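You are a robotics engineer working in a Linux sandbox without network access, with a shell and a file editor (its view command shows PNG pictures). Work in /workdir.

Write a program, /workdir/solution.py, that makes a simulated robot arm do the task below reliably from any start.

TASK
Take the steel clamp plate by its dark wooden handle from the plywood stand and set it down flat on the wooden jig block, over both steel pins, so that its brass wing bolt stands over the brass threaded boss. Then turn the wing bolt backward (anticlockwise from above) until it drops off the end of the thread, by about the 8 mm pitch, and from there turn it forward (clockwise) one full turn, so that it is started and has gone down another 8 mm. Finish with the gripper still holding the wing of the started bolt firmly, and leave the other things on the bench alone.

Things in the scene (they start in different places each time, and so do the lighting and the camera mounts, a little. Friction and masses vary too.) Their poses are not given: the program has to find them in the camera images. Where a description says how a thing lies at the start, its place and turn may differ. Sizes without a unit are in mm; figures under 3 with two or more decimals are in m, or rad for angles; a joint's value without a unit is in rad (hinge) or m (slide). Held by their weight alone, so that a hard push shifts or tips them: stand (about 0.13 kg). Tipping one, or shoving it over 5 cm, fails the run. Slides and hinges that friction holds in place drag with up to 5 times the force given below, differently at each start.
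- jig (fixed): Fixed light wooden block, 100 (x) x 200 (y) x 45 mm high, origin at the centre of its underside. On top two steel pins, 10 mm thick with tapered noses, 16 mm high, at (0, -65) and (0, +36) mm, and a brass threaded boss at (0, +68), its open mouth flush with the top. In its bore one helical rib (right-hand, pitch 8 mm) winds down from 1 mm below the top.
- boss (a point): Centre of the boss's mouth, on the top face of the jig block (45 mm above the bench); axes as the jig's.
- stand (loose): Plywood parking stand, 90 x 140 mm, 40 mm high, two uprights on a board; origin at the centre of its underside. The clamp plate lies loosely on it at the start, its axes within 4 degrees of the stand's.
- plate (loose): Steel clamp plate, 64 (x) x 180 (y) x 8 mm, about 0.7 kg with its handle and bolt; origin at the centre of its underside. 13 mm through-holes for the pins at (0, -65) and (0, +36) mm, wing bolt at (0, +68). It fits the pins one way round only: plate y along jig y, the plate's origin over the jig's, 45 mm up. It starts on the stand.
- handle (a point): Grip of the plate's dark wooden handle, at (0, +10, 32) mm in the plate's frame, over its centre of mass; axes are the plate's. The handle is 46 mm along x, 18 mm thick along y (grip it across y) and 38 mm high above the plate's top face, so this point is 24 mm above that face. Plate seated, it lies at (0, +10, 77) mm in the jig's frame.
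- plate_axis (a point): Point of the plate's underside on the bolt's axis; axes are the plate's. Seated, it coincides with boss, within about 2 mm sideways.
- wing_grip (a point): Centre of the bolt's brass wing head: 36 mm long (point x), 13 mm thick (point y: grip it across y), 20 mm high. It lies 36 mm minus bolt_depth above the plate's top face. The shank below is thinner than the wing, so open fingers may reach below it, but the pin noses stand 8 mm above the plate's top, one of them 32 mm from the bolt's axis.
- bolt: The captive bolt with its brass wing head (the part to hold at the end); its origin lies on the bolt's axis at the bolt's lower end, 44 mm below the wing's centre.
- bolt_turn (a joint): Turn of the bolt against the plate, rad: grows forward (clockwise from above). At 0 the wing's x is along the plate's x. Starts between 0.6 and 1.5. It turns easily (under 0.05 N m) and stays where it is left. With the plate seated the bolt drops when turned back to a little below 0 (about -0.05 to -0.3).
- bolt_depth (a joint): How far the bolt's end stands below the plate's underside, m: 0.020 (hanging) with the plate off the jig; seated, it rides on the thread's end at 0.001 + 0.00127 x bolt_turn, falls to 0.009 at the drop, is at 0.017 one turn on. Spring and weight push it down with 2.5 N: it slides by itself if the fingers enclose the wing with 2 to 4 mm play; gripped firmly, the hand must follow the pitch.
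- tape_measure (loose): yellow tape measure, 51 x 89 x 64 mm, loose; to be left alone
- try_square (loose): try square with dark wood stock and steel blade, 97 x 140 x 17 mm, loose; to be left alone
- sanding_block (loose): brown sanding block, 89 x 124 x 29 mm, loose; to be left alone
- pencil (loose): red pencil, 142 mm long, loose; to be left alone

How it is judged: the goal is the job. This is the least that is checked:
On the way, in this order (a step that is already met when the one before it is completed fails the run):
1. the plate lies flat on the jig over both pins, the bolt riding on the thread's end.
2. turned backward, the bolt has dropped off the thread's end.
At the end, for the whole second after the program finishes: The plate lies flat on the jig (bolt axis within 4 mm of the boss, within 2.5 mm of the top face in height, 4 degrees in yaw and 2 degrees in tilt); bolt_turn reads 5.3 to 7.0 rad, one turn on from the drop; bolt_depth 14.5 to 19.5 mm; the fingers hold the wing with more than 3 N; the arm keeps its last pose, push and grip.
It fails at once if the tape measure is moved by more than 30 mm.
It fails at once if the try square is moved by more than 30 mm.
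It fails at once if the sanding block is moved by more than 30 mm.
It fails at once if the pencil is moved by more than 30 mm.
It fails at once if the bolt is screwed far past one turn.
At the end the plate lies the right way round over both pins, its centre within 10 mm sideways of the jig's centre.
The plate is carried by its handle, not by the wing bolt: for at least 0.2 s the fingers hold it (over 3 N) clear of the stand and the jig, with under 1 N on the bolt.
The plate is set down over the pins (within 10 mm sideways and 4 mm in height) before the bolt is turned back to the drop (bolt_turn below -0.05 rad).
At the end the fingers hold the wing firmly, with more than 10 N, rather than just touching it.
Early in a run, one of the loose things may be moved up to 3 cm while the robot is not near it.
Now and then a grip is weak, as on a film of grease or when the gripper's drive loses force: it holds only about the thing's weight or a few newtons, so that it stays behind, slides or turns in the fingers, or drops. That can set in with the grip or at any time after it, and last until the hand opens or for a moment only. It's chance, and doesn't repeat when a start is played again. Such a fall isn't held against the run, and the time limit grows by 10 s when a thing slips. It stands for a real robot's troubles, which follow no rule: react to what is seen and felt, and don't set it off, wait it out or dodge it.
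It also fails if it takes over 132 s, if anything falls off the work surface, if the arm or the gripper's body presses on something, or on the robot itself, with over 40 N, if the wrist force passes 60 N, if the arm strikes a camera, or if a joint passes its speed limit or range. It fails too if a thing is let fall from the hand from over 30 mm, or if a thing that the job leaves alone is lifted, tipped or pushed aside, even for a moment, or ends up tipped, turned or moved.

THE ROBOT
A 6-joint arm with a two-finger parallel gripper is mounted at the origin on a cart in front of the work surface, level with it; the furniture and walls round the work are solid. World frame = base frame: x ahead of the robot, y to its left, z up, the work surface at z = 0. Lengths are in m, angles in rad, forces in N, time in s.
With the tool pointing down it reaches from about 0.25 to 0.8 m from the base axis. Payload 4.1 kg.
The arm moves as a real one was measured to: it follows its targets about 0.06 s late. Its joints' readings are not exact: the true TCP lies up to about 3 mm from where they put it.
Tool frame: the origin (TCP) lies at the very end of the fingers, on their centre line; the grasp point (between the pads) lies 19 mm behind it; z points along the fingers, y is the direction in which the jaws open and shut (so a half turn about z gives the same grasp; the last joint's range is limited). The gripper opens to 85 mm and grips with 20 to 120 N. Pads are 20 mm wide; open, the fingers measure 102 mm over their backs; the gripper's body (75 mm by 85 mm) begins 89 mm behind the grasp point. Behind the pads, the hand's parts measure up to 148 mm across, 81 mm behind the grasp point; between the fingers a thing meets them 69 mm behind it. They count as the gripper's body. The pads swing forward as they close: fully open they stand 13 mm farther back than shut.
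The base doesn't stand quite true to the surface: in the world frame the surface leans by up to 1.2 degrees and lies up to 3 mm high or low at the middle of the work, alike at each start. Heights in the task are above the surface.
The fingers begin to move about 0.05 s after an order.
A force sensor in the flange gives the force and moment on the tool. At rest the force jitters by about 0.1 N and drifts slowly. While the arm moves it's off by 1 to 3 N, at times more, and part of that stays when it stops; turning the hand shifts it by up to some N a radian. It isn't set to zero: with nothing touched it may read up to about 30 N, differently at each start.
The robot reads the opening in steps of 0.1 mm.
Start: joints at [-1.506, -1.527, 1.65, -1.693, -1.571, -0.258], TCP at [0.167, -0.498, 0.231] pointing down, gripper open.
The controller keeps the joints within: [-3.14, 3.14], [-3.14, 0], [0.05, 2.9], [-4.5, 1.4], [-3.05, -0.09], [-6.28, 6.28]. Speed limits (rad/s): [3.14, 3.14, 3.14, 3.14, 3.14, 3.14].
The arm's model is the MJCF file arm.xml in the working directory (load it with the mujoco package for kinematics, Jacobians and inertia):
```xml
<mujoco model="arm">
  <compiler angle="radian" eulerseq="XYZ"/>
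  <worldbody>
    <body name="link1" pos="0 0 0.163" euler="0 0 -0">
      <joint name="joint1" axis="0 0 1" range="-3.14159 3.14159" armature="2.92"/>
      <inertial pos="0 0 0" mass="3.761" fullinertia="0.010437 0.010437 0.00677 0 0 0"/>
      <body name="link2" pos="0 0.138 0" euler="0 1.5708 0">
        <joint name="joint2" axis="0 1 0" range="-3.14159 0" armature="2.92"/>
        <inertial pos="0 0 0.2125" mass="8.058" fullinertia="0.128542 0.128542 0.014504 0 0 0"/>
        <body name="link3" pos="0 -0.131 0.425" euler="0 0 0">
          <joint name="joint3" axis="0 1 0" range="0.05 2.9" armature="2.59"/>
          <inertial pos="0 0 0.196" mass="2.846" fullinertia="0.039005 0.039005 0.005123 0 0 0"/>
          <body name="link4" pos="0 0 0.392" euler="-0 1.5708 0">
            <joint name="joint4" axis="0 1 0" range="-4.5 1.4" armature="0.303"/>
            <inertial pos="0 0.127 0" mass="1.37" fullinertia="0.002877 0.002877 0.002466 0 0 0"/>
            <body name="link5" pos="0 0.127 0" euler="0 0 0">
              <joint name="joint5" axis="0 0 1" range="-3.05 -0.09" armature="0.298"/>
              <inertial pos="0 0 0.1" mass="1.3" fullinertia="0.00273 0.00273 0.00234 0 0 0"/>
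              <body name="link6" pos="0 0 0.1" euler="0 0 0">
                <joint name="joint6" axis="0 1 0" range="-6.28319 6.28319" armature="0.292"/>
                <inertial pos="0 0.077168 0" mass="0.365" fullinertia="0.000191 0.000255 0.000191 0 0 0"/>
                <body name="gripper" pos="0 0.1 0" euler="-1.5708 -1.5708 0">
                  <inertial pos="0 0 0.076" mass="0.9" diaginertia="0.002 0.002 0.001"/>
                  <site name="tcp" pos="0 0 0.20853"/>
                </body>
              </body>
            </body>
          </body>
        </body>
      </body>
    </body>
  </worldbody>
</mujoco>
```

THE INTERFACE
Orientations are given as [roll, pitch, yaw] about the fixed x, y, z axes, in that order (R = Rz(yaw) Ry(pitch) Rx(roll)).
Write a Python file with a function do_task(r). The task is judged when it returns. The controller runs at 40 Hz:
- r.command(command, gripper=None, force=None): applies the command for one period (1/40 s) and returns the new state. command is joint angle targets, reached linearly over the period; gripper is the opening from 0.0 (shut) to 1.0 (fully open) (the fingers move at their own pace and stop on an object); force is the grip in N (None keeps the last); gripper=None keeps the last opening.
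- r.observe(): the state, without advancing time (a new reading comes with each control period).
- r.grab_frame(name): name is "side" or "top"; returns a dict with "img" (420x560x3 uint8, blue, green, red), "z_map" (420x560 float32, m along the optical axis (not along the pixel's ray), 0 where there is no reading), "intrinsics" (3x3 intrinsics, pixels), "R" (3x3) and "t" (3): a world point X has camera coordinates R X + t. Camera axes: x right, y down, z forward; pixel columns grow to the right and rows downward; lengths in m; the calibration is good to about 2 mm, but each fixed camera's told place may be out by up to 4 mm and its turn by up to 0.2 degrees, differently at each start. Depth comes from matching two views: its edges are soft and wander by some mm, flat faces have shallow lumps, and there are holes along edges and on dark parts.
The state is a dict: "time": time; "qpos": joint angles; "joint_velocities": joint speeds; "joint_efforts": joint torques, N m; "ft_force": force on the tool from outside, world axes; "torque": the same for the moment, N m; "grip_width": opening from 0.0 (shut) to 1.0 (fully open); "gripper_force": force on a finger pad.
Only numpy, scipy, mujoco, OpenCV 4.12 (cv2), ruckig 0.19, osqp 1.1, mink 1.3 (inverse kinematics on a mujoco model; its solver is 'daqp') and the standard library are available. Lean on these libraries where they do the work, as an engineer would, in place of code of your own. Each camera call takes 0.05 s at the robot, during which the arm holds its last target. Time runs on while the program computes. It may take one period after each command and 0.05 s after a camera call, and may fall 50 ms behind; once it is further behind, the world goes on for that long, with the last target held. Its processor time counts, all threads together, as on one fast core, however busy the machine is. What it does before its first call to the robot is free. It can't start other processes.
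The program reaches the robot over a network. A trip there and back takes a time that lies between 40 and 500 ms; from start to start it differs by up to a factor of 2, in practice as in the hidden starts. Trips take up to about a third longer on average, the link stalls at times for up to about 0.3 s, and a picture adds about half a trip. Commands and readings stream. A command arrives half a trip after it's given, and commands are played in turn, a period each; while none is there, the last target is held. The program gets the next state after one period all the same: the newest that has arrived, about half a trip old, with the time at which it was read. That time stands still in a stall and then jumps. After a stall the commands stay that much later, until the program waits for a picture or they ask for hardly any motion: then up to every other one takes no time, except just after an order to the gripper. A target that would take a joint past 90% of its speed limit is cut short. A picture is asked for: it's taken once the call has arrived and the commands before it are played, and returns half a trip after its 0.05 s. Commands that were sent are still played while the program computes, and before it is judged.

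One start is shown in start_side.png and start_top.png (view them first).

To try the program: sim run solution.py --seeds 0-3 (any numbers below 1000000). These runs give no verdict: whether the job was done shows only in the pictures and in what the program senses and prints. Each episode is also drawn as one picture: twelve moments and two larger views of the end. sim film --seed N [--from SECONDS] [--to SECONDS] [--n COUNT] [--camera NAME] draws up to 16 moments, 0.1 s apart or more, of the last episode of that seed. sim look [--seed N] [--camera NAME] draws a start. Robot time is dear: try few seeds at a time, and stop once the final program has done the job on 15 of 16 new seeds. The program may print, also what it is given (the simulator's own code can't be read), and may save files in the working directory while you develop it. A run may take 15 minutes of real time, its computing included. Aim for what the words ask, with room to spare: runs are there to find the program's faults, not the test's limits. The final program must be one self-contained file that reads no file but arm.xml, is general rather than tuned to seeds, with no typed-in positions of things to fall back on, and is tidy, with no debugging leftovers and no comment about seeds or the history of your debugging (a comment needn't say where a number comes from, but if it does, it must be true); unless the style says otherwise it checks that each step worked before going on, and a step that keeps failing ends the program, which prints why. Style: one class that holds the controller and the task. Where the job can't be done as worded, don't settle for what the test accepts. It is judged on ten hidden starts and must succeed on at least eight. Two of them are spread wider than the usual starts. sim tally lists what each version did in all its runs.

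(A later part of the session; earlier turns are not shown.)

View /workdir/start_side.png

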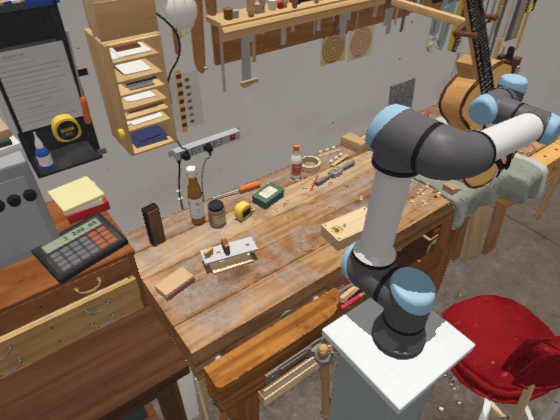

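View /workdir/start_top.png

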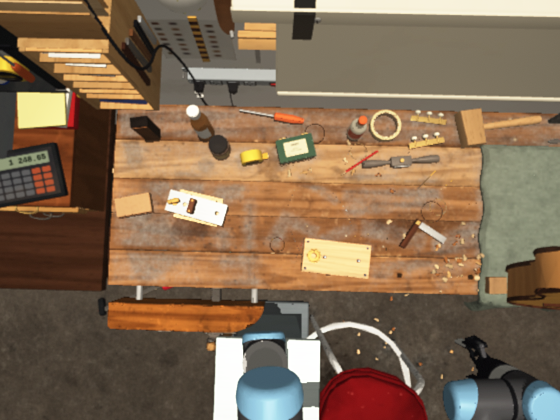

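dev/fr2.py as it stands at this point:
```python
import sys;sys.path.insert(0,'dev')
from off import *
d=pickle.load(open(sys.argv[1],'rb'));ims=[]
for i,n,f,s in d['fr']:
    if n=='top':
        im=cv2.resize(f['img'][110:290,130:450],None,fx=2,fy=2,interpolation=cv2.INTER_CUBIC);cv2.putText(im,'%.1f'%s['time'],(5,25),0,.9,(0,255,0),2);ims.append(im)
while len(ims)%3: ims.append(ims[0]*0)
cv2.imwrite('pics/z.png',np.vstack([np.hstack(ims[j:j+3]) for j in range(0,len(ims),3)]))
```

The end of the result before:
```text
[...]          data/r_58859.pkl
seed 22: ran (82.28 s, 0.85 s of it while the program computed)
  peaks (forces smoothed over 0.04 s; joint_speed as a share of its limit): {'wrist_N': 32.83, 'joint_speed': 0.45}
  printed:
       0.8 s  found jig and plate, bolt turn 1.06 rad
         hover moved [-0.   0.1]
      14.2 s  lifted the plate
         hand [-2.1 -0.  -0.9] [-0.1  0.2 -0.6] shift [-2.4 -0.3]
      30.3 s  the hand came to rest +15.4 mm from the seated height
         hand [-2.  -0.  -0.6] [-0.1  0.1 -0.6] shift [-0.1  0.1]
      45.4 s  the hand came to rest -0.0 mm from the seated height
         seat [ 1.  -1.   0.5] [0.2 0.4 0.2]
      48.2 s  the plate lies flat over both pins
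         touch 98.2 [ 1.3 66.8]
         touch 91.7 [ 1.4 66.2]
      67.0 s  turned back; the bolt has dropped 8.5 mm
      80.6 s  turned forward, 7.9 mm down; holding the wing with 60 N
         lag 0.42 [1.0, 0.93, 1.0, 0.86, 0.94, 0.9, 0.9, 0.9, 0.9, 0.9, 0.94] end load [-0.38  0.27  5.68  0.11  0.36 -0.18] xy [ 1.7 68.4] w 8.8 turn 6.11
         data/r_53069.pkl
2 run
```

```bash
cd /workdir; sed -i 's/# most that the bench lies off the base.s level/# cap on the bench'"'"'s height as the cameras tell it/' solution.py; cat solution.py; awk 'length>90' solution.py | wc -l
```

```text
"""Seat the clamp plate on the jig and start its wing bolt.

Poses are 4x4 matrices in the bench frame (z = 0 on the work surface, as the
cameras see it). The cameras are too coarse in absolute terms to hit the pins,
so the plate is measured again in the hand, over the jig. Every move into
contact stays only a little ahead of the newest joint reading, which bounds the
force however late the link is.
"""
from collections import deque
from types import SimpleNamespace

import cv2
import mink
import mujoco
import numpy as np
import ruckig
from scipy.optimize import least_squares
from scipy.spatial.transform import Rotation

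MM = 1e-3
DEG = np.pi / 180
PERIOD = 1 / 40

# The parts.
JIG = (100 * MM, 200 * MM, 45 * MM)
PLATE = (64 * MM, 180 * MM, 8 * MM)
STAND_HEIGHT = 40 * MM
PIN_HEIGHT = 16 * MM
HANDLE_Y = 10 * MM
HANDLE_TOP = 46 * MM            # above the plate's underside
BOLT_Y = 68 * MM
WING_TOP = 54 * MM              # above the bolt's lower end
HANGING_DEPTH = 20 * MM
RIDING_DEPTH = 1 * MM           # at bolt turn 0
PITCH = 8 * MM
LEAD = PITCH / (2 * np.pi)      # descent per radian
DROP_TURN = -0.175              # middle of the range in which the bolt drops

# The robot.
STROKE = 85 * MM
STIFFNESS = 12 / MM             # of the arm at the fingertips, roughly
MOMENT_ARM = 0.31               # moment read per newton of side force there
BENCH_ERROR = 4 * MM            # cap on the bench's height as the cameras tell it
WRIST_RANGE = 6.0               # usable range of the last joint

# The way the job is done.
HANDLE_GRIP = 18 * MM           # fingertips above the plate's underside
HANDLE_OPENING, HANDLE_FORCE = 42 * MM, 80.0
WING_GRIP = 17 * MM             # fingertips below the wing's top
WING_OPENING, WING_LOOSE, WING_FORCE = 36 * MM, 16 * MM, 60.0
RELEASE_OPENING = 26 * MM
CARRY_HEIGHT = 90 * MM          # of the plate's underside
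HOVER_HEIGHT = 130 * MM         # of the empty hand
SECOND_VIEW_TURN = -0.9
BACK_TURN = -0.55               # of the hand; the loosely held wing trails it
CONTACT_FORCE = 7.0
MIN_SUPPORT = 0.5               # share of an outline that a fit must explain
TRIES = 4


def pose(position=(0, 0, 0), rotvec=(0, 0, 0)):
    matrix = np.eye(4)
    matrix[:3, :3] = cv2.Rodrigues(np.array(rotvec, float))[0]
    matrix[:3, 3] = position
    return matrix


def along_z(distance):
    return pose((0, 0, distance))


def planar(x, y, yaw):
    return pose((x, y, 0), (0, 0, yaw))


def apply(matrix, points):
    return np.asarray(points) @ matrix[:3, :3].T + matrix[:3, 3]


def rotvec_of(matrix):
    return Rotation.from_matrix(matrix[:3, :3]).as_rotvec()


def yaw_of(matrix):
    return np.arctan2(matrix[1, 0], matrix[0, 0])


def tilt_of(matrix):
    return np.arccos(min(abs(matrix[2, 2]), 1.0))


def grid(xs, ys, z):
    return np.array([(x, y, z) for x in xs for y in ys])


def beyond(vector, deadband):
    """The part of a vector that exceeds a deadband."""
    return vector * max(0.0, 1 - deadband / (np.linalg.norm(vector) + 1e-9))


inv = np.linalg.inv
POINT_DOWN = pose(rotvec=(np.pi, 0, 0))
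GRASP = pose((0, HANDLE_Y, HANDLE_GRIP)) @ POINT_DOWN   # tool in plate frame


class ClampJob:
    """The arm's controller, the vision and the task."""

    def __init__(self, robot):
        model = mujoco.MjModel.from_xml_path("arm.xml")
        self.arm = mink.Configuration(model)
        self.tcp_task = mink.FrameTask("tcp", "site", 1.0, 0.3)
        self.limits = [mink.ConfigurationLimit(model)]
        self.robot = robot
        self.state = robot.observe()
        self.fresh = True               # the last period brought a new reading
        self.wrenches = deque(maxlen=6)
        self.zero = np.zeros(6)
        self.lag = 0.5                  # from a command to reading its effect
        self.moved_at = self.state["time"]
        self.park_q = np.array(self.state["qpos"])
        self.q = self.park_q.copy()
        self.opening, self.squeeze = STROKE, HANDLE_FORCE
        self.bench = np.eye(4)          # bench frame in the robot's frame
        self.bench_checked = False      # against the plate in the hand
        self.cameras = {}               # name -> bench-to-camera matrix
        self.target = self.tool_at(self.q)
        self.jig = self.plate = None
        self.turn = None                # bolt turn; at the wing, the hand's

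    def note(self, text):
        print(f"{self.state['time']:6.1f} s  {text}")

    # ------------------------------------------------------------ control

    def tool_at(self, q):
        self.arm.update(q)
        tcp = self.arm.get_transform_frame_to_world("tcp", "site")
        return inv(self.bench) @ tcp.as_matrix()

    def tool(self):
        return self.tool_at(self.state["qpos"])

    def set_bench(self, bench):
        self.bench = bench
        self.target = self.tool_at(self.q)

    def joints_for(self, target, q):
        self.arm.update(q)
        self.tcp_task.set_target(mink.SE3.from_matrix(self.bench @ target))
        for _ in range(30):
            step = mink.solve_ik(self.arm, [self.tcp_task], 1.0, "daqp", 1e-9,
                                 limits=self.limits)
            self.arm.integrate_inplace(step, 1.0)
            if np.abs(self.tcp_task.compute_error(self.arm)).max() < 1e-5:
                return self.arm.q.copy()
        raise RuntimeError(f"the arm cannot reach {target[:3, 3].round(3)}")

    def tick(self, target=None):
        """Command one period, to a new tool pose if one is given."""
        if target is not None:
            self.q = self.joints_for(target, self.q)
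            self.target = target
            self.moved_at = self.state["time"]
        state = self.robot.command(self.q, self.opening / STROKE, self.squeeze)
        self.fresh = state["time"] > self.state["time"]
        self.state = state
        if self.fresh:
            self.wrenches.append(np.r_[state["ft_force"], state["torque"]])

    def wait(self, seconds, until=None):
        """Hold still for that many seconds of readings, or until told."""
        end = self.state["time"] + seconds
        while self.state["time"] < end:
            self.tick()
            if until and until():
                return True
        return False

    def tare(self):
        """Let the arm come to rest and take the present load as zero."""
        self.wait(self.moved_at + self.lag - self.state["time"])
        self.wait(2.0, lambda: np.abs(self.state["qpos"] - self.q).max() < 0.004
                  and np.abs(self.state["joint_velocities"]).max() < 0.01)
        self.wait(0.15)
        self.zero = np.mean(self.wrenches, axis=0)

    def load(self):
        """Force and moment on the tool since the last tare."""
        return np.mean(list(self.wrenches)[-2:], axis=0) - self.zero

    def side_force(self):
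        """Side force at the fingertips, from the moment, which drifts less."""
        moment = self.load()[3:]
        return np.array([-moment[1], moment[0], 0.0]) / MOMENT_ARM

    def give_way(self, force):
        """One period's shift towards a force, slow enough for the link."""
        if not self.fresh:
            return np.zeros(3)
        return force * PERIOD / (STIFFNESS * 1.2 * self.lag)

    @staticmethod
    def progress(cruise_time):
        """Jerk-limited run from 0 to 1, one value for each period."""
        speed = 1 / max(cruise_time, 0.05)
        request = ruckig.InputParameter(1)
        request.target_position = [1.0]
        request.max_velocity = [speed]
        request.max_acceleration = [3 * speed]
        request.max_jerk = [20 * speed]
        path = ruckig.Trajectory(1)
        ruckig.Ruckig(1).calculate(request, path)
        times = np.arange(PERIOD, path.duration + PERIOD, PERIOD)
        return [path.at_time(min(t, path.duration))[0][0] for t in times]

    def move(self, goal, speed=0.2, spin=0.0):
        """Straight move; spin says which way round the vertical to turn."""
        start = self.target
        shift = goal[:3, 3] - start[:3, 3]
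        rest = rotvec_of(goal @ inv(planar(0, 0, spin) @ start))
        angle = np.linalg.norm(rest + (0, 0, spin))
        for s in self.progress(max(np.linalg.norm(shift) / speed, angle / 1.3)):
            step = pose(rotvec=s * rest) @ planar(0, 0, s * spin) @ start
            step[:3, 3] = start[:3, 3] + s * shift
            self.tick(step)

    def rise_to(self, height, speed=0.2):
        self.move(along_z(max(height - self.target[2, 3], 0)) @ self.target, speed)

    def swing(self, goal_q):
        """Joint-space move, for the long ways to and from the parking pose."""
        start = self.q
        for s in self.progress(np.abs(goal_q - start).max() / 1.2):
            self.q = start + s * (goal_q - start)
            self.tick()
        self.target = self.tool_at(self.q)

    def creep(self, distance, ahead, limit=CONTACT_FORCE, guided=False):
        """Advance along the fingers, at most `ahead` beyond the last reading.

        Returns the tool's pose where it met resistance, or None if it went the
        whole way. If guided, it yields sideways and keeps trying for a while.
        """
        self.tare()
        axis = self.target[:3, 2]
        origin = self.tool()[:3, 3]
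        sent, best, best_time = 0.0, 0.0, self.state["time"]
        patience = 0.5 + 2 * self.lag
        while True:
            tool, force = self.tool(), self.load()[:3]
            gone = (tool[:3, 3] - origin) @ axis
            if gone > best + 0.3 * MM:
                best, best_time = gone, self.state["time"]
            pressed = -force @ axis > limit
            stuck = self.state["time"] - best_time > patience
            if stuck or (pressed and not guided):
                return tool
            if gone > distance - 0.8 * MM:
                return None
            room = 0.0 if pressed else min(gone + ahead, distance) - sent
            step = np.clip(room, 0, 1.5 * ahead * PERIOD / self.lag)
            sent += step
            shift = step * axis
            if guided:
                shift += self.give_way(beyond(force - (force @ axis) * axis, 2.0))
            self.tick(pose(shift) @ self.target)

    def width(self):
        return self.state["grip_width"] * STROKE

    def holding(self):
        return self.width() > 6 * MM

    def gripping_firmly(self):
        return self.holding() and self.state["gripper_force"] > 0.7 * self.squeeze

    def set_opening(self, opening):
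        self.opening = opening
        self.wait(2.0, lambda: abs(self.width() - opening) < 1 * MM)

    def grip(self, force):
        """Close gently; True once the pads press firmly on something."""
        self.squeeze = force
        while self.opening > 0:
            self.opening = max(self.opening - 1.5 * MM, 0.0)
            self.tick()
        self.wait(0.6 + self.lag, self.gripping_firmly)
        self.wait(0.15)
        return self.gripping_firmly()

    # ------------------------------------------------------------- vision

    def look(self):
        """A picture from each camera, top first."""
        views = []
        for name in ("top", "side"):
            frame = self.robot.grab_frame(name)
            told = pose(frame["t"])
            told[:3, :3] = frame["R"]
            depth = frame["z_map"]
            views.append(SimpleNamespace(
                image=frame["img"].astype(np.float32), depth=depth,
                nearest=cv2.erode(np.where(depth > 0, depth, 9), np.ones((3, 3))),
                intrinsics=frame["intrinsics"],
                camera=self.cameras.get(name, told)))
        self.state = self.robot.observe()
        return views

    @staticmethod
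    def cloud(view):
        row, col = np.indices(view.depth.shape, np.float32)
        (fx, _, cx), (_, fy, cy), _ = view.intrinsics.astype(np.float32)
        z = view.depth
        points = cv2.merge([(col - cx) / fx * z, (row - cy) / fy * z, z])
        return cv2.transform(points, inv(view.camera)[:3])

    @staticmethod
    def project(view, points):
        """Pixel coordinates and depths of points."""
        rays = apply(view.camera, points) @ view.intrinsics.T
        return rays[:, :2] / rays[:, 2:], rays[:, 2]

    @staticmethod
    def sample(image, pixels):
        where = pixels.reshape(-1, pixels.shape[-2], 2).astype(np.float32)
        values = cv2.remap(image, where, None, cv2.INTER_LINEAR,
                           borderMode=cv2.BORDER_REPLICATE)
        return values.reshape(pixels.shape[:-1] + image.shape[2:])

    def colours(self, view, body, points):
        return self.sample(view.image, self.project(view, apply(body, points))[0])

    @staticmethod
    def warmth(colour):
        """Red against blue: near 0 for steel, well above for wood and brass."""
        blue, red = colour[..., 0], colour[..., 2]
        return (red - blue) / (red + blue + 1)

    def is_steel(self, colour, tint):
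        """Grey under the light's tint, or white where the picture saturates."""
        warmth = self.warmth(colour)
        return ((warmth > min(tint, 0) - 0.08) & (warmth < max(tint, 0) + 0.055)
                & (colour[..., 0] > 35))

    def steel_tint(self, view, plate):
        """Warmth of the light, read off the plate where it is not saturated."""
        face = apply(plate, grid(np.linspace(-24, 24, 5) * MM,
                                 np.linspace(-82, 82, 24) * MM, PLATE[2]))
        pixels, depths = self.project(view, face)
        colour = self.sample(view.image, pixels)
        warmth = self.warmth(colour)
        usable = self.unhidden(view, pixels, depths) & (np.abs(warmth) < 0.16)
        unsaturated = usable & (colour.max(axis=1) < 252)
        chosen = unsaturated if unsaturated.sum() > 0.3 * usable.sum() else usable
        return np.percentile(warmth[chosen], 35) if chosen.any() else 0.0

    def unhidden(self, view, pixels, depths):
        return self.sample(view.nearest, pixels) > depths - 40 * MM

    @staticmethod
    def within_reach(view, points):
        x, y, z = np.moveaxis(points, -1, 0)
        return ((view.depth > 0) & (x > 0.25) & (np.hypot(x, y) < 0.85)
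                & (np.abs(y) < 0.55) & (z > -0.025) & (z < 0.12))

    @staticmethod
    def plane(points):
        """Pose of the plane through most of the points, at their middle."""
        middle = np.median(points, axis=0)
        terms = np.c_[points[:, :2] - middle[:2], np.ones(len(points))]
        keep = np.abs(points[:, 2] - middle[2]) < 25 * MM
        for _ in range(6):
            slope = np.linalg.lstsq(terms[keep], points[keep, 2], rcond=None)[0]
            keep = np.abs(points[:, 2] - terms @ slope) < 7 * MM
        return pose((*middle[:2], slope[2]), np.arctan([slope[1], -slope[0], 0]))

    def spot(self, view, evidence, size, name):
        """Rough pose of the box whose top face best covers a pixel mask."""
        left, top, wide, high = cv2.boundingRect(evidence.astype(np.uint8))
        if min(wide, high) < 10:
            raise RuntimeError(f"the {name} is not in sight")
        small = cv2.pyrDown(evidence[top:top + high, left:left + wide]
< truncated lines 384-569 >
...te @ planar(*x[3:6]),
                    anchor @ pose(x[6:9], x[9:]) @ inv(anchor))

        def scene(x):
            new_jig, new_plate, skew = unpack(x)
            return [(top, new_jig, JIG), (top, new_plate, PLATE),
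                    (side, skew @ new_jig, JIG), (side, skew @ new_plate, PLATE)]

        x, support = self.fit(scene, [3 * MM, 3 * MM, DEG] * 2 + [
            3 * MM, 3 * MM, MM, 0.1 * DEG, 0.1 * DEG, 0.3 * DEG], reach=4)
        if support < MIN_SUPPORT:
            return False
        self.jig, self.plate, skew = unpack(x)
        self.cameras = {"top": top.camera, "side": side.camera @ skew}
        self.turn = self.wing_turn(top)
        other = inv(benches[0]) @ benches[1] @ offset @ skew
        bench = benches[0] @ pose(0.4 * other[:3, 3], 0.4 * rotvec_of(other))
        level = apply(bench, (self.jig[:3, 3] + self.plate[:3, 3]) / 2 * (1, 1, 0))[2]
        self.set_bench(along_z(np.clip(level, -BENCH_ERROR, BENCH_ERROR) - level) @ bench)
        self.note(f"found jig and plate, bolt turn {self.turn:.2f} rad")
        return True

    def find_plate_again(self):
        """Park the arm out of the way and find the plate, however it lies."""
        self.set_opening(max(self.opening, RELEASE_OPENING))
        self.move(self.target @ along_z(-40 * MM))
        self.rise_to(HOVER_HEIGHT + 30 * MM)
        self.swing(self.park_q)
        for _ in range(TRIES):
            views = self.look()
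            self.plate, support = self.fit_body(
                views, self.spot_plate(views[0]), PLATE,
                (8 * MM, 8 * MM, 3 * MM, 2 * DEG, 4 * DEG, 4 * DEG))
            if support >= MIN_SUPPORT and tilt_of(self.plate) < 40 * DEG:
                self.turn = self.wing_turn(views[0])
                self.note(f"found the plate {self.plate[2, 3] / MM:.0f} mm up, tilted "
                          f"{tilt_of(self.plate) / DEG:.0f} degrees, "
                          f"bolt turn {self.turn:.2f} rad")
                return
        raise RuntimeError("the plate does not lie where its handle can be taken")

    def look_at_hand(self):
        """Views of the carried plate, each with the tool's pose at the time."""
        self.wait(0.1)
        views = self.look()
        return [(view, self.tool()) for view in views]

    def fit_in_hand(self, shots, grasp, needed):
        """The tool's pose in the plate's frame, or None if it can't be told.

        Also corrects where the bench lies for the arm: the jaws fix the plate
        across the handle, and views at two turns fix the other direction.
        """
        def unpack(x):
            return GRASP @ pose(x[:3], x[3:6]) @ inv(GRASP) @ grasp, planar(*x[6:], 0)

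        def scene(x):
            new_grasp, shift = unpack(x)
            return [(view, shift @ tool @ inv(new_grasp), PLATE) for view, tool in shots]

        fits = [self.fit(scene, (4 * MM * slip, 0.3 * MM, 2 * MM * slip, 0.3 * DEG,
                                 DEG * slip, 0.4 * DEG, 4 * MM, 4 * MM), reach)
                for slip, reach in ((1, 6), (5, 10))]
        # A slip in the fingers is believed only if it explains clearly more.
        x, support = fits[1] if fits[1][1] > fits[0][1] + 0.1 else fits[0]
        if support < needed:
            return None
        new_grasp, shift = unpack(x)
        self.set_bench(self.bench @ inv(shift))
        return new_grasp

    # ---------------------------------------------------------- the plate

    def hover_over_handle(self):
        hover = self.plate @ GRASP @ along_z(-60 * MM)
        hover[2, 3] = max(hover[2, 3], HOVER_HEIGHT)
        guess = self.park_q.copy()
        guess[0] = np.arctan2(hover[1, 3], hover[0, 3])
        guess[5] = guess[0] - yaw_of(hover)
        self.swing(self.joints_for(hover, guess))

    def grip_handle(self):
        """Check the plate's place from close by and grip it. True if firm."""
        self.opening = HANDLE_OPENING
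        self.hover_over_handle()
        self.plate, support = self.fit_body(
            self.look(), self.plate, PLATE, (10 * MM, 10 * MM, 0, 0, 0, 3 * DEG), 10)
        if support < MIN_SUPPORT:
            self.note("the plate is no longer where it was")
            return False
        # A little off centre, to keep the finger's back clear of the wing.
        gap = HANDLE_TOP - HANDLE_GRIP + 6 * MM
        self.move(self.plate @ planar(0, -1.5 * MM, 0) @ GRASP @ along_z(-gap))
        if self.creep(gap, 3 * MM) is not None:
            self.note("a finger met something on the way to the handle")
            return False
        for _ in range(TRIES):
            if self.grip(HANDLE_FORCE):
                return True
            self.note("no firm grip on the handle")
            self.set_opening(HANDLE_OPENING)
        return False

    def take_plate(self):
        """Lift the plate by its handle, level, to carrying height."""
        for _ in range(TRIES):
            if not self.grip_handle():
                return False
            clear = max(CARRY_HEIGHT + HANDLE_GRIP, self.target[2, 3] + 40 * MM)
            self.rise_to(clear + PLATE[1] / 2 * np.sin(tilt_of(self.plate)), 0.08)
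            self.tare()
            if self.gripping_firmly():
                self.note("lifted the plate")
                self.carry_to(planar(*self.plate[:2, 3], yaw_of(self.plate)), GRASP)
                return True
            if self.holding():
                self.note("the grip on the handle is weak")
                self.set_down()
                return False
            self.note("the plate stayed behind")
        raise RuntimeError("the fingers cannot lift the plate")

    def carry_to(self, place, grasp):
        """Move the plate over a place, at carrying height."""
        goal = place @ grasp
        goal[2, 3] = CARRY_HEIGHT + max(grasp[2, 3], HANDLE_GRIP)
        spin = (yaw_of(goal) - yaw_of(self.target) + np.pi) % (2 * np.pi) - np.pi
        wrist = self.q[5] - spin
        if abs(wrist) > WRIST_RANGE - 1.0:      # the long way round, then
            spin += 2 * np.pi * np.sign(wrist)
        self.move(goal, 0.25, spin)

    def set_down(self):
        """Lower a badly held plate onto what lies below, to be gripped afresh."""
        self.creep(self.target[2, 3] - HANDLE_GRIP + 5 * MM, 3 * MM, 10.0)

    def measure_over_jig(self, grasp):
        """Bring the plate just over the pins; returns the grasp as seen there."""
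        self.carry_to(self.jig, grasp)
        turned = []
        if not self.bench_checked:
            self.carry_to(self.jig @ planar(0, 0, SECOND_VIEW_TURN), grasp)
            turned = self.look_at_hand()
            if self.holding():
                self.carry_to(self.jig, grasp)
        if not self.holding():
            return None
        gap = self.target[2, 3] - (JIG[2] + PIN_HEIGHT + 9 * MM + grasp[2, 3])
        if self.creep(gap, 3 * MM) is not None:
            self.rise_to(self.target[2, 3] + 10 * MM, 0.05)
        aligned = self.look_at_hand()
        if not self.holding():
            return None
        if turned:
            # The two looks agree unless the plate slid in between.
            seen = self.fit_in_hand(turned + aligned, grasp, 0.7)
            if seen is not None:
                self.bench_checked = True
                return seen
        return self.fit_in_hand(aligned, grasp, MIN_SUPPORT)

    def lower_onto_pins(self, grasp):
        """Lower the plate, letting the pins guide it. True if it went home."""
        seated = along_z(JIG[2]) @ self.jig @ grasp
        sag = self.tool()[:3, 3] - self.target[:3, 3]
        gap = max(PIN_HEIGHT + 6 * MM, self.tool()[2, 3] - seated[2, 3] - 3 * MM)
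        self.move(pose(-sag) @ along_z(gap) @ seated, 0.05)
        contact = self.creep(gap + 6 * MM, 1.8 * MM, 14.0, guided=True)
        height = (self.target if contact is None else contact)[2, 3] - seated[2, 3]
        self.note(f"the hand came to rest {height / MM:+.1f} mm from the seated height")
        return height < 4 * MM

    def seat_plate(self):
        """Carry the held plate to the jig, set it over the pins and let go."""
        grasp = GRASP
        for _ in range(TRIES):
            grasp = self.measure_over_jig(grasp)
            if not self.holding():
                self.note("the plate slipped out of the fingers")
                return False
            if grasp is None:
                self.note("the plate has shifted too far in the fingers")
                self.set_down()
                return False
            if self.lower_onto_pins(grasp):
                break
            self.rise_to(CARRY_HEIGHT + max(grasp[2, 3], HANDLE_GRIP), 0.08)
        else:
            self.set_down()
            raise RuntimeError("the plate will not go over the pins")
        self.set_opening(RELEASE_OPENING)
        self.rise_to(JIG[2] + HANDLE_TOP + 22 * MM, 0.12)
        self.plate, support = self.fit_body(
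            self.look(), along_z(JIG[2]) @ self.jig, PLATE,
            (2 * MM, 2 * MM, 2 * MM, DEG, DEG, DEG))
        return support >= MIN_SUPPORT and self.is_seated()

    def is_seated(self):
        error = inv(along_z(JIG[2]) @ self.jig) @ self.plate
        return (np.abs(error[:3, 3]).max() < 3.5 * MM and tilt_of(error) < 3 * DEG
                and abs(yaw_of(error)) < 3 * DEG)

    def move_plate(self):
        for _ in range(TRIES):
            if self.take_plate() and self.seat_plate():
                break
            self.find_plate_again()
            if self.is_seated():
                self.hover_over_handle()
                break
        else:
            raise RuntimeError("the plate could not be seated on the jig")
        self.note("the plate lies flat over both pins")

    # ----------------------------------------------------------- the bolt

    def go_to_wing(self):
        """Hover over the wing, with the last joint free for the whole turn."""
        depth = RIDING_DEPTH + LEAD * self.turn
        axis = apply(self.plate, (0, BOLT_Y, 0))[:2]
        yaw = yaw_of(self.plate) - self.turn
        spin = (yaw - yaw_of(self.target) + np.pi / 2) % np.pi - np.pi / 2
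        if self.q[5] - spin - self.turn + DROP_TURN + 2 * np.pi > WRIST_RANGE:
            spin += np.pi
        goal = planar(*axis, yaw_of(self.target) + spin) @ POINT_DOWN
        goal[2, 3] = JIG[2] + WING_TOP - depth + 9 * MM
        self.opening = 0.0
        self.move(goal, spin=spin)

    def touch_wing(self, distance):
        """Height of the wing's top, felt with the shut fingertips."""
        self.set_opening(0.0)
        contact = self.creep(distance, 1.5 * MM)
        if contact is None:
            raise RuntimeError("the wing is not over the boss")
        self.move(along_z(contact[2, 3] + 2 * MM - self.target[2, 3]) @ self.target)
        return contact[2, 3]

    def enclose_wing(self):
        """From just above the wing, take it loosely between centred fingers."""
        self.squeeze = 20.0
        self.set_opening(WING_OPENING)
        goal = self.target @ along_z(2 * MM + WING_GRIP)
        if self.creep(6 * MM, 3 * MM) is not None:
            raise RuntimeError("the fingers do not pass beside the wing")
        self.move(goal, 0.04)
        self.tare()
        for _ in range(int(6 / PERIOD)):
            force = self.side_force()
            if np.linalg.norm(force) < 2.5:
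                if self.width() < WING_LOOSE + 0.5 * MM:
                    return
                pace = 1.0 if self.opening > WING_LOOSE + 7 * MM else 0.25
                self.opening = max(self.opening - pace * MM, WING_LOOSE)
            self.tick(pose(self.give_way(beyond(force, 0.3))) @ self.target)
        raise RuntimeError("the fingers do not close round the wing")

    def turn_wing(self, goal, firmly):
        """Turn the hand to a bolt turn, following the pitch and staying centred.

        Returns False, back at the turn last held, if a firm grip gives way.
        """
        start, wrist = self.turn, self.q[5]
        for s in self.progress(abs(goal - start) / 1.0):
            if firmly and not self.gripping_firmly():
                held = start + self.state["qpos"][5] - wrist
                self.opening = RELEASE_OPENING
                self.turn_wing(held, firmly=False)
                return False
            step = start + s * (goal - start) - self.turn
            force = beyond(self.side_force(), 0.3)
            if firmly:
                force = force + beyond(self.load()[:3] * (0, 0, 1), 6.0)
            if np.linalg.norm(force) > 30:
                raise RuntimeError("the bolt has jammed")
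            shift = self.give_way(force) - (0, 0, LEAD * step)
            self.tick(pose(shift) @ self.target @ planar(0, 0, step))
            self.turn += step
        return True

    def turn_back_to_drop(self):
        """Turn the bolt back and make sure, by touch, that it has dropped."""
        self.go_to_wing()
        riding_top = self.touch_wing(18 * MM) + LEAD * self.turn   # at turn 0
        for attempt in range(TRIES):
            self.enclose_wing()
            self.turn_wing(BACK_TURN - 0.15 * attempt, firmly=False)
            self.set_opening(RELEASE_OPENING)
            undropped = riding_top - LEAD * self.turn
            self.rise_to(undropped + 1.5 * MM, 0.08)
            self.tare()
            drop = undropped - self.touch_wing(PITCH + 6 * MM)
            self.note(f"turned back; the bolt has dropped {drop / MM:.1f} mm")
            if drop > PITCH - 2.5 * MM:
                return
        raise RuntimeError("the bolt does not drop off the thread's end")

    def start_thread(self):
        """Turn the dropped bolt one full turn forward and keep hold of it."""
        self.enclose_wing()
        goal = DROP_TURN + 2 * np.pi
        height, expected = self.target[2, 3], LEAD * (goal - self.turn)
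        for _ in range(TRIES):
            if self.grip(WING_FORCE) and self.turn_wing(goal, firmly=True):
                self.wait(self.lag + 0.3)
                if self.gripping_firmly():
                    break
            self.note("the grip on the wing is weak")
            self.set_opening(RELEASE_OPENING)
        else:
            raise RuntimeError("the fingers cannot hold the wing firmly")
        descent = height - self.tool()[2, 3]
        if abs(descent - expected) > 2.5 * MM:
            raise RuntimeError(f"the bolt went down {descent / MM:.1f} mm, "
                               f"not {expected / MM:.1f} mm")
        self.note(f"turned forward, {descent / MM:.1f} mm down; holding the wing "
                  f"with {self.state['gripper_force']:.0f} N")

    def run(self):
        if not any(self.survey() for _ in range(TRIES)):
            raise RuntimeError("the cameras do not show jig and plate clearly")
        self.move_plate()
        self.turn_back_to_drop()
        self.start_thread()


def do_task(r):
    try:
        ClampJob(r).run()
    except RuntimeError as reason:
        print(f"Stopped: {reason}.")
0
```

```bash
cd /workdir; python3 - <<'E'
s=open('solution.py').read()
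def rep(a,b):
    global s
    assert s.count(a)==1,(s.count(a),a)
    s=s.replace(a,b)
rep("        other = inv(benches[0])","        # Each camera's mount errs on its own, so the bench is put between them.\n        other = inv(benches[0])")
rep("""Every move into
contact stays only a little ahead of the newest joint reading, which bounds the
force however late the link is.""","""Moves that feel for
contact stay only a little ahead of the newest joint reading, which bounds the
force however late the link is.""")
rep('''            if until and until():
                return True
        return False
''','''            if until and until():
                return
''')
open('solution.py','w').write(s)
E
sim run solution.py --seeds 100-107
```

```text
seed 100: ran (78.6 s, 0.96 s of it while the program computed)
  peaks (forces smoothed over 0.04 s; joint_speed as a share of its limit): {'wrist_N': 17.1, 'joint_speed': 0.45}
  printed:
       1.3 s  found jig and plate, bolt turn 1.14 rad
      16.2 s  lifted the plate
      38.7 s  the hand came to rest +0.2 mm from the seated height
      41.5 s  the plate lies flat over both pins
      62.4 s  turned back; the bolt has dropped 8.3 mm
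      76.7 s  turned forward, 8.1 mm down; holding the wing with 59 N
seed 101: ran (72.58 s, 0.87 s of it while the program computed)
  peaks (forces smoothed over 0.04 s; joint_speed as a share of its limit): {'wrist_N': 17.33, 'joint_speed': 0.45}
  printed:
       1.1 s  found jig and plate, bolt turn 1.06 rad
      14.6 s  lifted the plate
      35.6 s  the hand came to rest +0.6 mm from the seated height
      38.1 s  the plate lies flat over both pins
      57.1 s  turned back; the bolt has dropped 8.5 mm
      70.9 s  turned forward, 8.0 mm down; holding the wing with 58 N
seed 102: ran (63.7 s, 0.96 s of it while the program computed)
  peaks (forces smoothed over 0.04 s; joint_speed as a share of its limit): {'wrist_N': 22.56, 'joint_speed': 0.47}
  printed:
       0.9 s  found jig and plate, bolt turn 0.82 rad
      13.0 s  lifted the plate
      30.4 s  the hand came to rest -0.3 mm from the seated height
      32.5 s  the plate lies flat over both pins
      49.2 s  turned back; the bolt has dropped 8.4 mm
      62.2 s  turned forward, 8.1 mm down; holding the wing with 59 N
seed 103: ran (76.78 s, 0.61 s of it while the program computed)
  peaks (forces smoothed over 0.04 s; joint_speed as a share of its limit): {'wrist_N': 15.15, 'joint_speed': 0.46}
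  printed:
       1.1 s  found jig and plate, bolt turn 0.74 rad
      15.2 s  lifted the plate
      37.8 s  the hand came to rest +0.0 mm from the seated height
      40.7 s  the plate lies flat over both pins
      60.8 s  turned back; the bolt has dropped 8.1 mm
      75.1 s  turned forward, 8.0 mm down; holding the wing with 59 N
seed 104: ran (79.35 s, 0.56 s of it while the program computed)
  peaks (forces smoothed over 0.04 s; joint_speed as a share of its limit): {'wrist_N': 19.24, 'joint_speed': 0.44}
  printed:
       1.1 s  found jig and plate, bolt turn 1.30 rad
      15.6 s  lifted the plate
      39.3 s  the hand came to rest -0.4 mm from the seated height
      42.4 s  the plate lies flat over both pins
      63.3 s  turned back; the bolt has dropped 8.3 mm
      77.7 s  turned forward, 8.1 mm down; holding the wing with 59 N
seed 105: ran (80.05 s, 0.92 s of it while the program computed)
  peaks (forces smoothed over 0.04 s; joint_speed as a share of its limit): {'wrist_N': 19.16, 'joint_speed': 0.46}
  printed:
       1.1 s  found jig and plate, bolt turn 0.78 rad
      16.5 s  lifted the plate
      40.8 s  the hand came to rest -0.7 mm from the seated height
      43.6 s  the plate lies flat over both pins
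      63.8 s  turned back; the bolt has dropped 8.1 mm
      78.2 s  turned forward, 8.1 mm down; holding the wing with 59 N
seed 106: ran (85.61 s, 0.57 s of it while the program computed)
  peaks (forces smoothed over 0.04 s; joint_speed as a share of its limit): {'wrist_N': 16.09, 'joint_speed': 0.43}
  printed:
       1.1 s  found jig and plate, bolt turn 1.50 rad
      14.7 s  the plate stayed behind
      26.1 s  lifted the plate
      47.6 s  the hand came to rest +0.2 mm from the seated height
      50.1 s  the plate lies flat over both pins
      70.2 s  turned back; the bolt has dropped 8.4 mm
      83.9 s  turned forward, 8.1 mm down; holding the wing with 58 N
seed 107: ran (72.37 s, 0.47 s of it while the program computed)
  peaks (forces smoothed over 0.04 s; joint_speed as a share of its limit): {'wrist_N': 18.47, 'joint_speed': 0.45}
  printed:
       0.9 s  found jig and plate, bolt turn 0.62 rad
      14.5 s  lifted the plate
      36.5 s  the hand came to rest -0.5 mm from the seated height
      39.2 s  the plate lies flat over both pins
      56.8 s  turned back; the bolt has dropped 8.3 mm
      70.7 s  turned forward, 8.0 mm down; holding the wing with 59 N
seed 100 drawn, picture: /workdir/pics/film_43_100.png
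seed 101 drawn, picture: /workdir/pics/film_43_101.png
seed 102 drawn, picture: /workdir/pics/film_43_102.png
seed 103 drawn, picture: /workdir/pics/film_43_103.png
seed 104 drawn, picture: /workdir/pics/film_43_104.png
seed 105 drawn, picture: /workdir/pics/film_43_105.png
seed 106 drawn, picture: /workdir/pics/film_43_106.png
seed 107 drawn, picture: /workdir/pics/film_43_107.png
8 run
```

```bash
cd /workdir; sim run solution.py --seeds 108-115 | grep -v drawn; sim tally | tail -4; python3 - <<'E'
import cv2,glob,numpy as np
ims=[]
for s in range(100,116):
    im=cv2.imread(sorted(glob.glob(f'pics/film_*_{s}.png'))[-1]);c=im[790:1010,640+100:640+400]
    c=cv2.resize(cv2.convertScaleAbs(c,alpha=1.6),None,fx=1.6,fy=1.6,interpolation=cv2.INTER_CUBIC);cv2.putText(c,str(s),(5,25),0,.8,(0,255,0),2);ims.append(c)
cv2.imwrite('pics/z.png',np.vstack([np.hstack(ims[j:j+4]) for j in range(0,16,4)]))
E
```

View /workdir/pics/z.png

```text
seed 108: ran (77.18 s, 0.92 s of it while the program computed)
  peaks (forces smoothed over 0.04 s; joint_speed as a share of its limit): {'wrist_N': 20.08, 'joint_speed': 0.45}
  printed:
       1.1 s  found jig and plate, bolt turn 0.98 rad
      15.7 s  lifted the plate
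      38.6 s  the hand came to rest -0.7 mm from the seated height
      41.5 s  the plate lies flat over both pins
      61.3 s  turned back; the bolt has dropped 8.3 mm
      75.4 s  turned forward, 8.1 mm down; holding the wing with 59 N
seed 109: ran (63.16 s, 0.6 s of it while the program computed)
  peaks (forces smoothed over 0.04 s; joint_speed as a share of its limit): {'wrist_N': 21.75, 'joint_speed': 0.45}
  printed:
       0.7 s  found jig and plate, bolt turn 1.26 rad
      12.4 s  lifted the plate
      29.6 s  the hand came to rest +1.0 mm from the seated height
      31.8 s  the plate lies flat over both pins
      48.8 s  turned back; the bolt has dropped 8.5 mm
      61.6 s  turned forward, 8.0 mm down; holding the wing with 60 N
seed 110: ran (79.16 s, 0.74 s of it while the program computed)
  peaks (forces smoothed over 0.04 s; joint_speed as a share of its limit): {'wrist_N': 18.99, 'joint_speed': 0.47}
  printed:
       1.2 s  found jig and plate, bolt turn 0.70 rad
      15.5 s  lifted the plate
      38.7 s  the hand came to rest -0.4 mm from the seated height
      41.4 s  the plate lies flat over both pins
      63.1 s  turned back; the bolt has dropped 8.4 mm
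      77.5 s  turned forward, 8.1 mm down; holding the wing with 60 N
seed 111: ran (71.26 s, 1.14 s of it while the program computed)
  peaks (forces smoothed over 0.04 s; joint_speed as a share of its limit): {'wrist_N': 20.29, 'joint_speed': 0.48}
  printed:
       1.1 s  found jig and plate, bolt turn 0.70 rad
      14.5 s  lifted the plate
      35.0 s  the hand came to rest -0.6 mm from the seated height
      37.5 s  the plate lies flat over both pins
      56.0 s  turned back; the bolt has dropped 8.4 mm
      69.6 s  turned forward, 8.1 mm down; holding the wing with 60 N
seed 112: ran (83.5 s, 0.75 s of it while the program computed)
  peaks (forces smoothed over 0.04 s; joint_speed as a share of its limit): {'wrist_N': 15.09, 'joint_speed': 0.44}
  printed:
       1.2 s  found jig and plate, bolt turn 1.46 rad
      16.5 s  lifted the plate
      41.2 s  the hand came to rest -0.2 mm from the seated height
      44.1 s  the plate lies flat over both pins
      67.1 s  turned back; the bolt has dropped 8.0 mm
      81.7 s  turned forward, 8.1 mm down; holding the wing with 59 N
seed 113: ran (72.02 s, 0.84 s of it while the program computed)
  peaks (forces smoothed over 0.04 s; joint_speed as a share of its limit): {'wrist_N': 19.45, 'joint_speed': 0.46}
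  printed:
       1.1 s  found jig and plate, bolt turn 0.86 rad
      14.7 s  lifted the plate
      35.1 s  the hand came to rest +0.1 mm from the seated height
      37.8 s  the plate lies flat over both pins
      56.5 s  turned back; the bolt has dropped 8.3 mm
      70.4 s  turned forward, 8.0 mm down; holding the wing with 59 N
seed 114: ran (79.79 s, 0.68 s of it while the program computed)
  peaks (forces smoothed over 0.04 s; joint_speed as a share of its limit): {'wrist_N': 15.9, 'joint_speed': 0.44}
  printed:
       1.1 s  found jig and plate, bolt turn 1.22 rad
      16.1 s  lifted the plate
      39.9 s  the hand came to rest -0.2 mm from the seated height
      42.8 s  the plate lies flat over both pins
      63.7 s  turned back; the bolt has dropped 8.5 mm
      78.1 s  turned forward, 8.1 mm down; holding the wing with 59 N
seed 115: ran (71.7 s, 0.71 s of it while the program computed)
  peaks (forces smoothed over 0.04 s; joint_speed as a share of its limit): {'wrist_N': 16.09, 'joint_speed': 0.44}
  printed:
       1.0 s  found jig and plate, bolt turn 1.02 rad
      14.4 s  lifted the plate
      35.1 s  the hand came to rest -0.5 mm from the seated height
      37.6 s  the plate lies flat over both pins
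      56.7 s  turned back; the bolt has dropped 8.3 mm
      70.1 s  turned forward, 8.0 mm down; holding the wing with 59 N
8 run
version 11, dev/fb.py: 1 runs, on seeds 19; peak wrist force 16 N, highest fall 0 mm, largest shift of a thing to be left alone 0 mm
version 12, dev/fc.py: 1 runs, on seeds 20; peak wrist force 28 N, highest fall 0 mm, largest shift of a thing to be left alone 0 mm
version 13, dev/fa.py: 2 runs, on seeds 21-22; peak wrist force 33 N, highest fall 0 mm, largest shift of a thing to be left alone 0 mm
version 14, solution.py as it stands: 16 runs, on seeds 100-115; peak wrist force 23 N, highest fall 0 mm, largest shift of a thing to be left alone 0 mm
```

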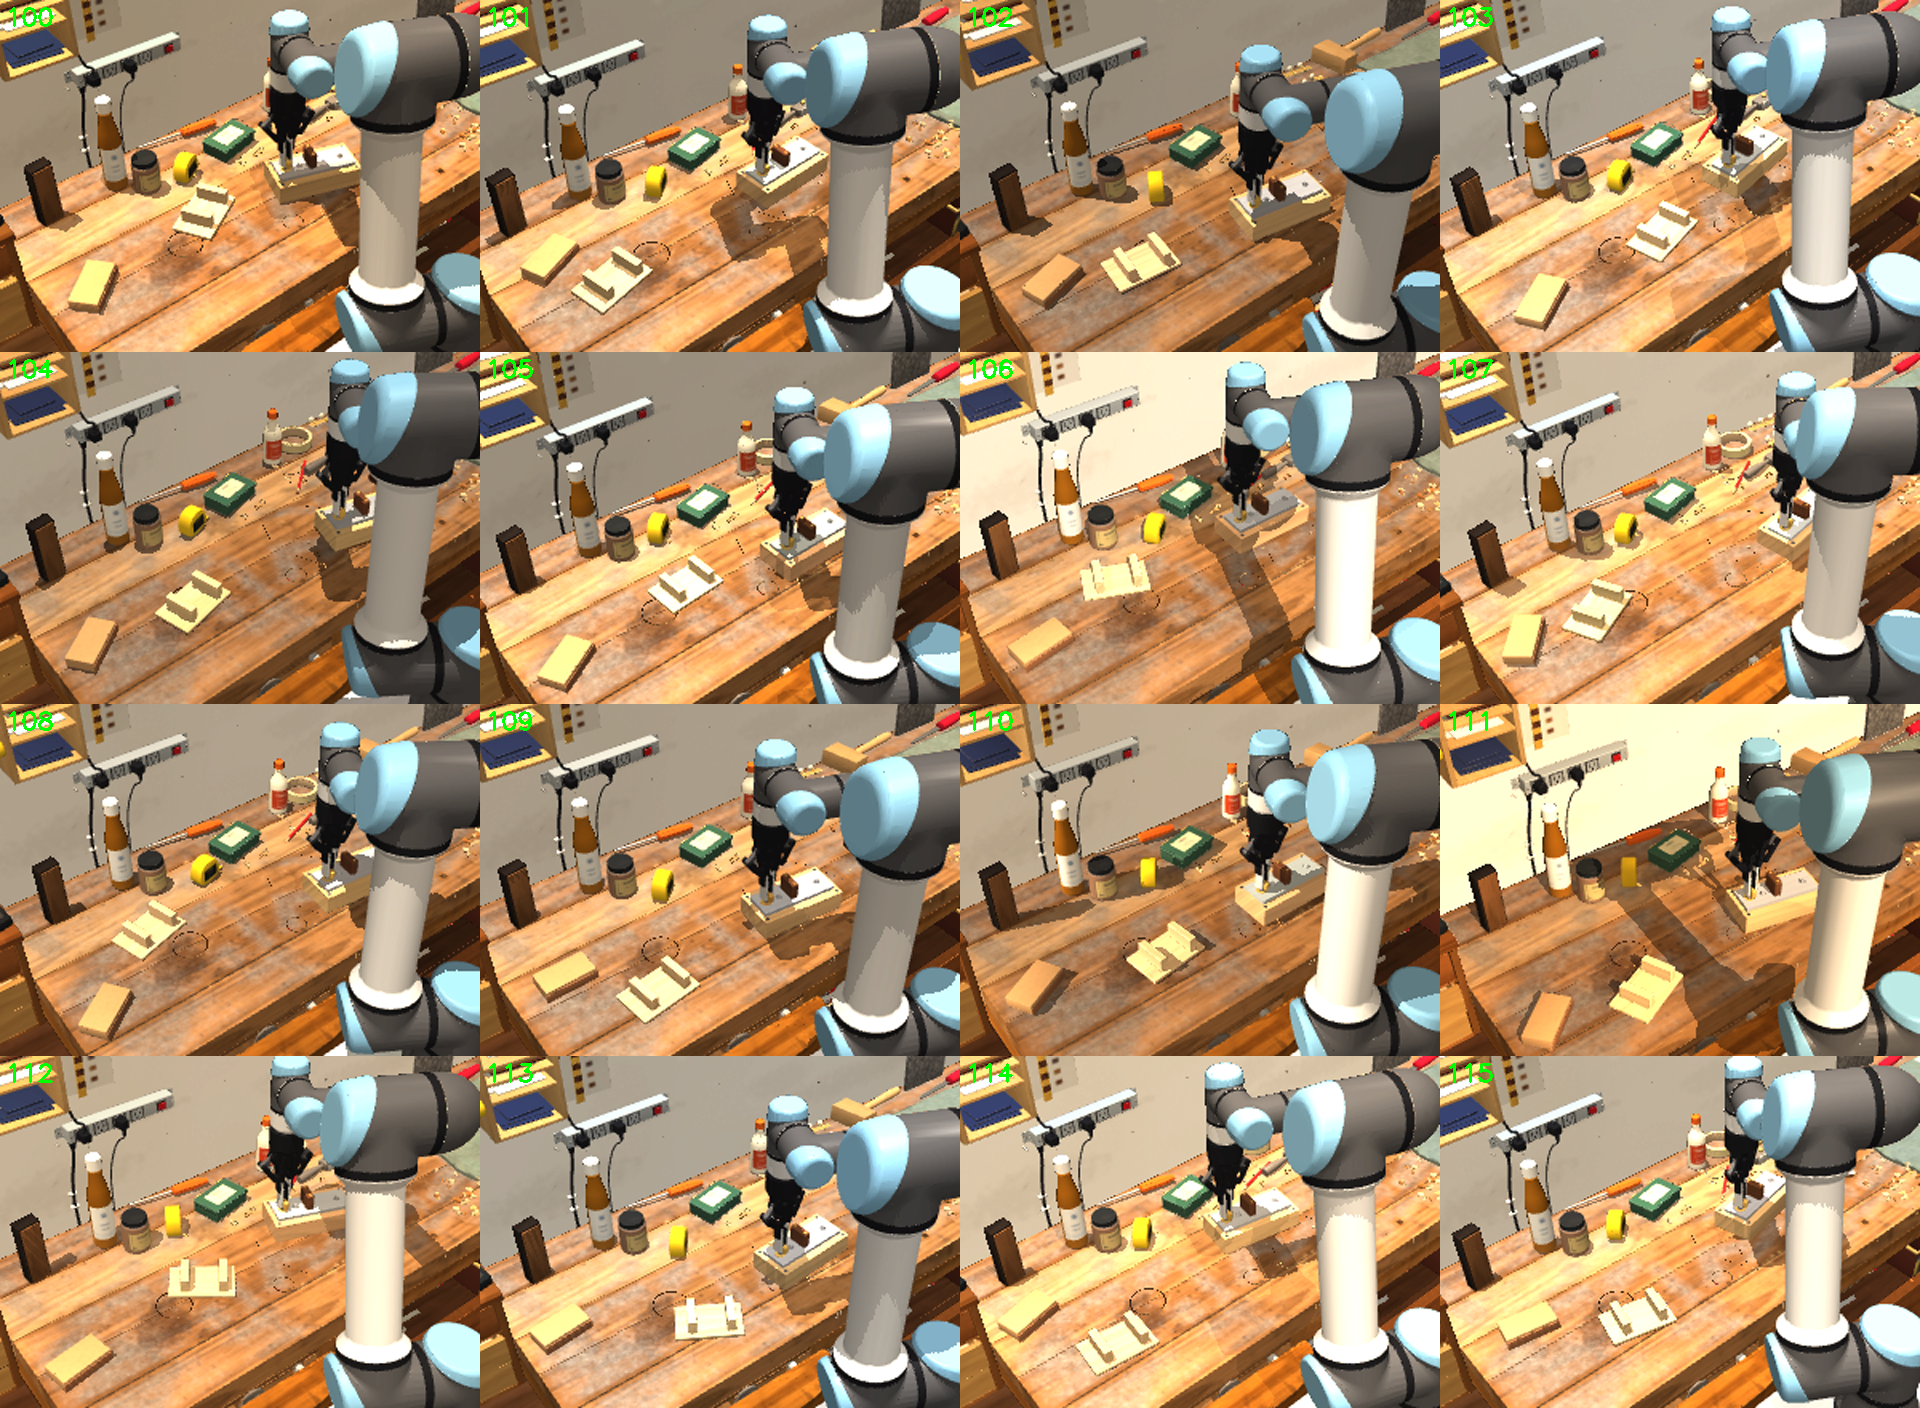

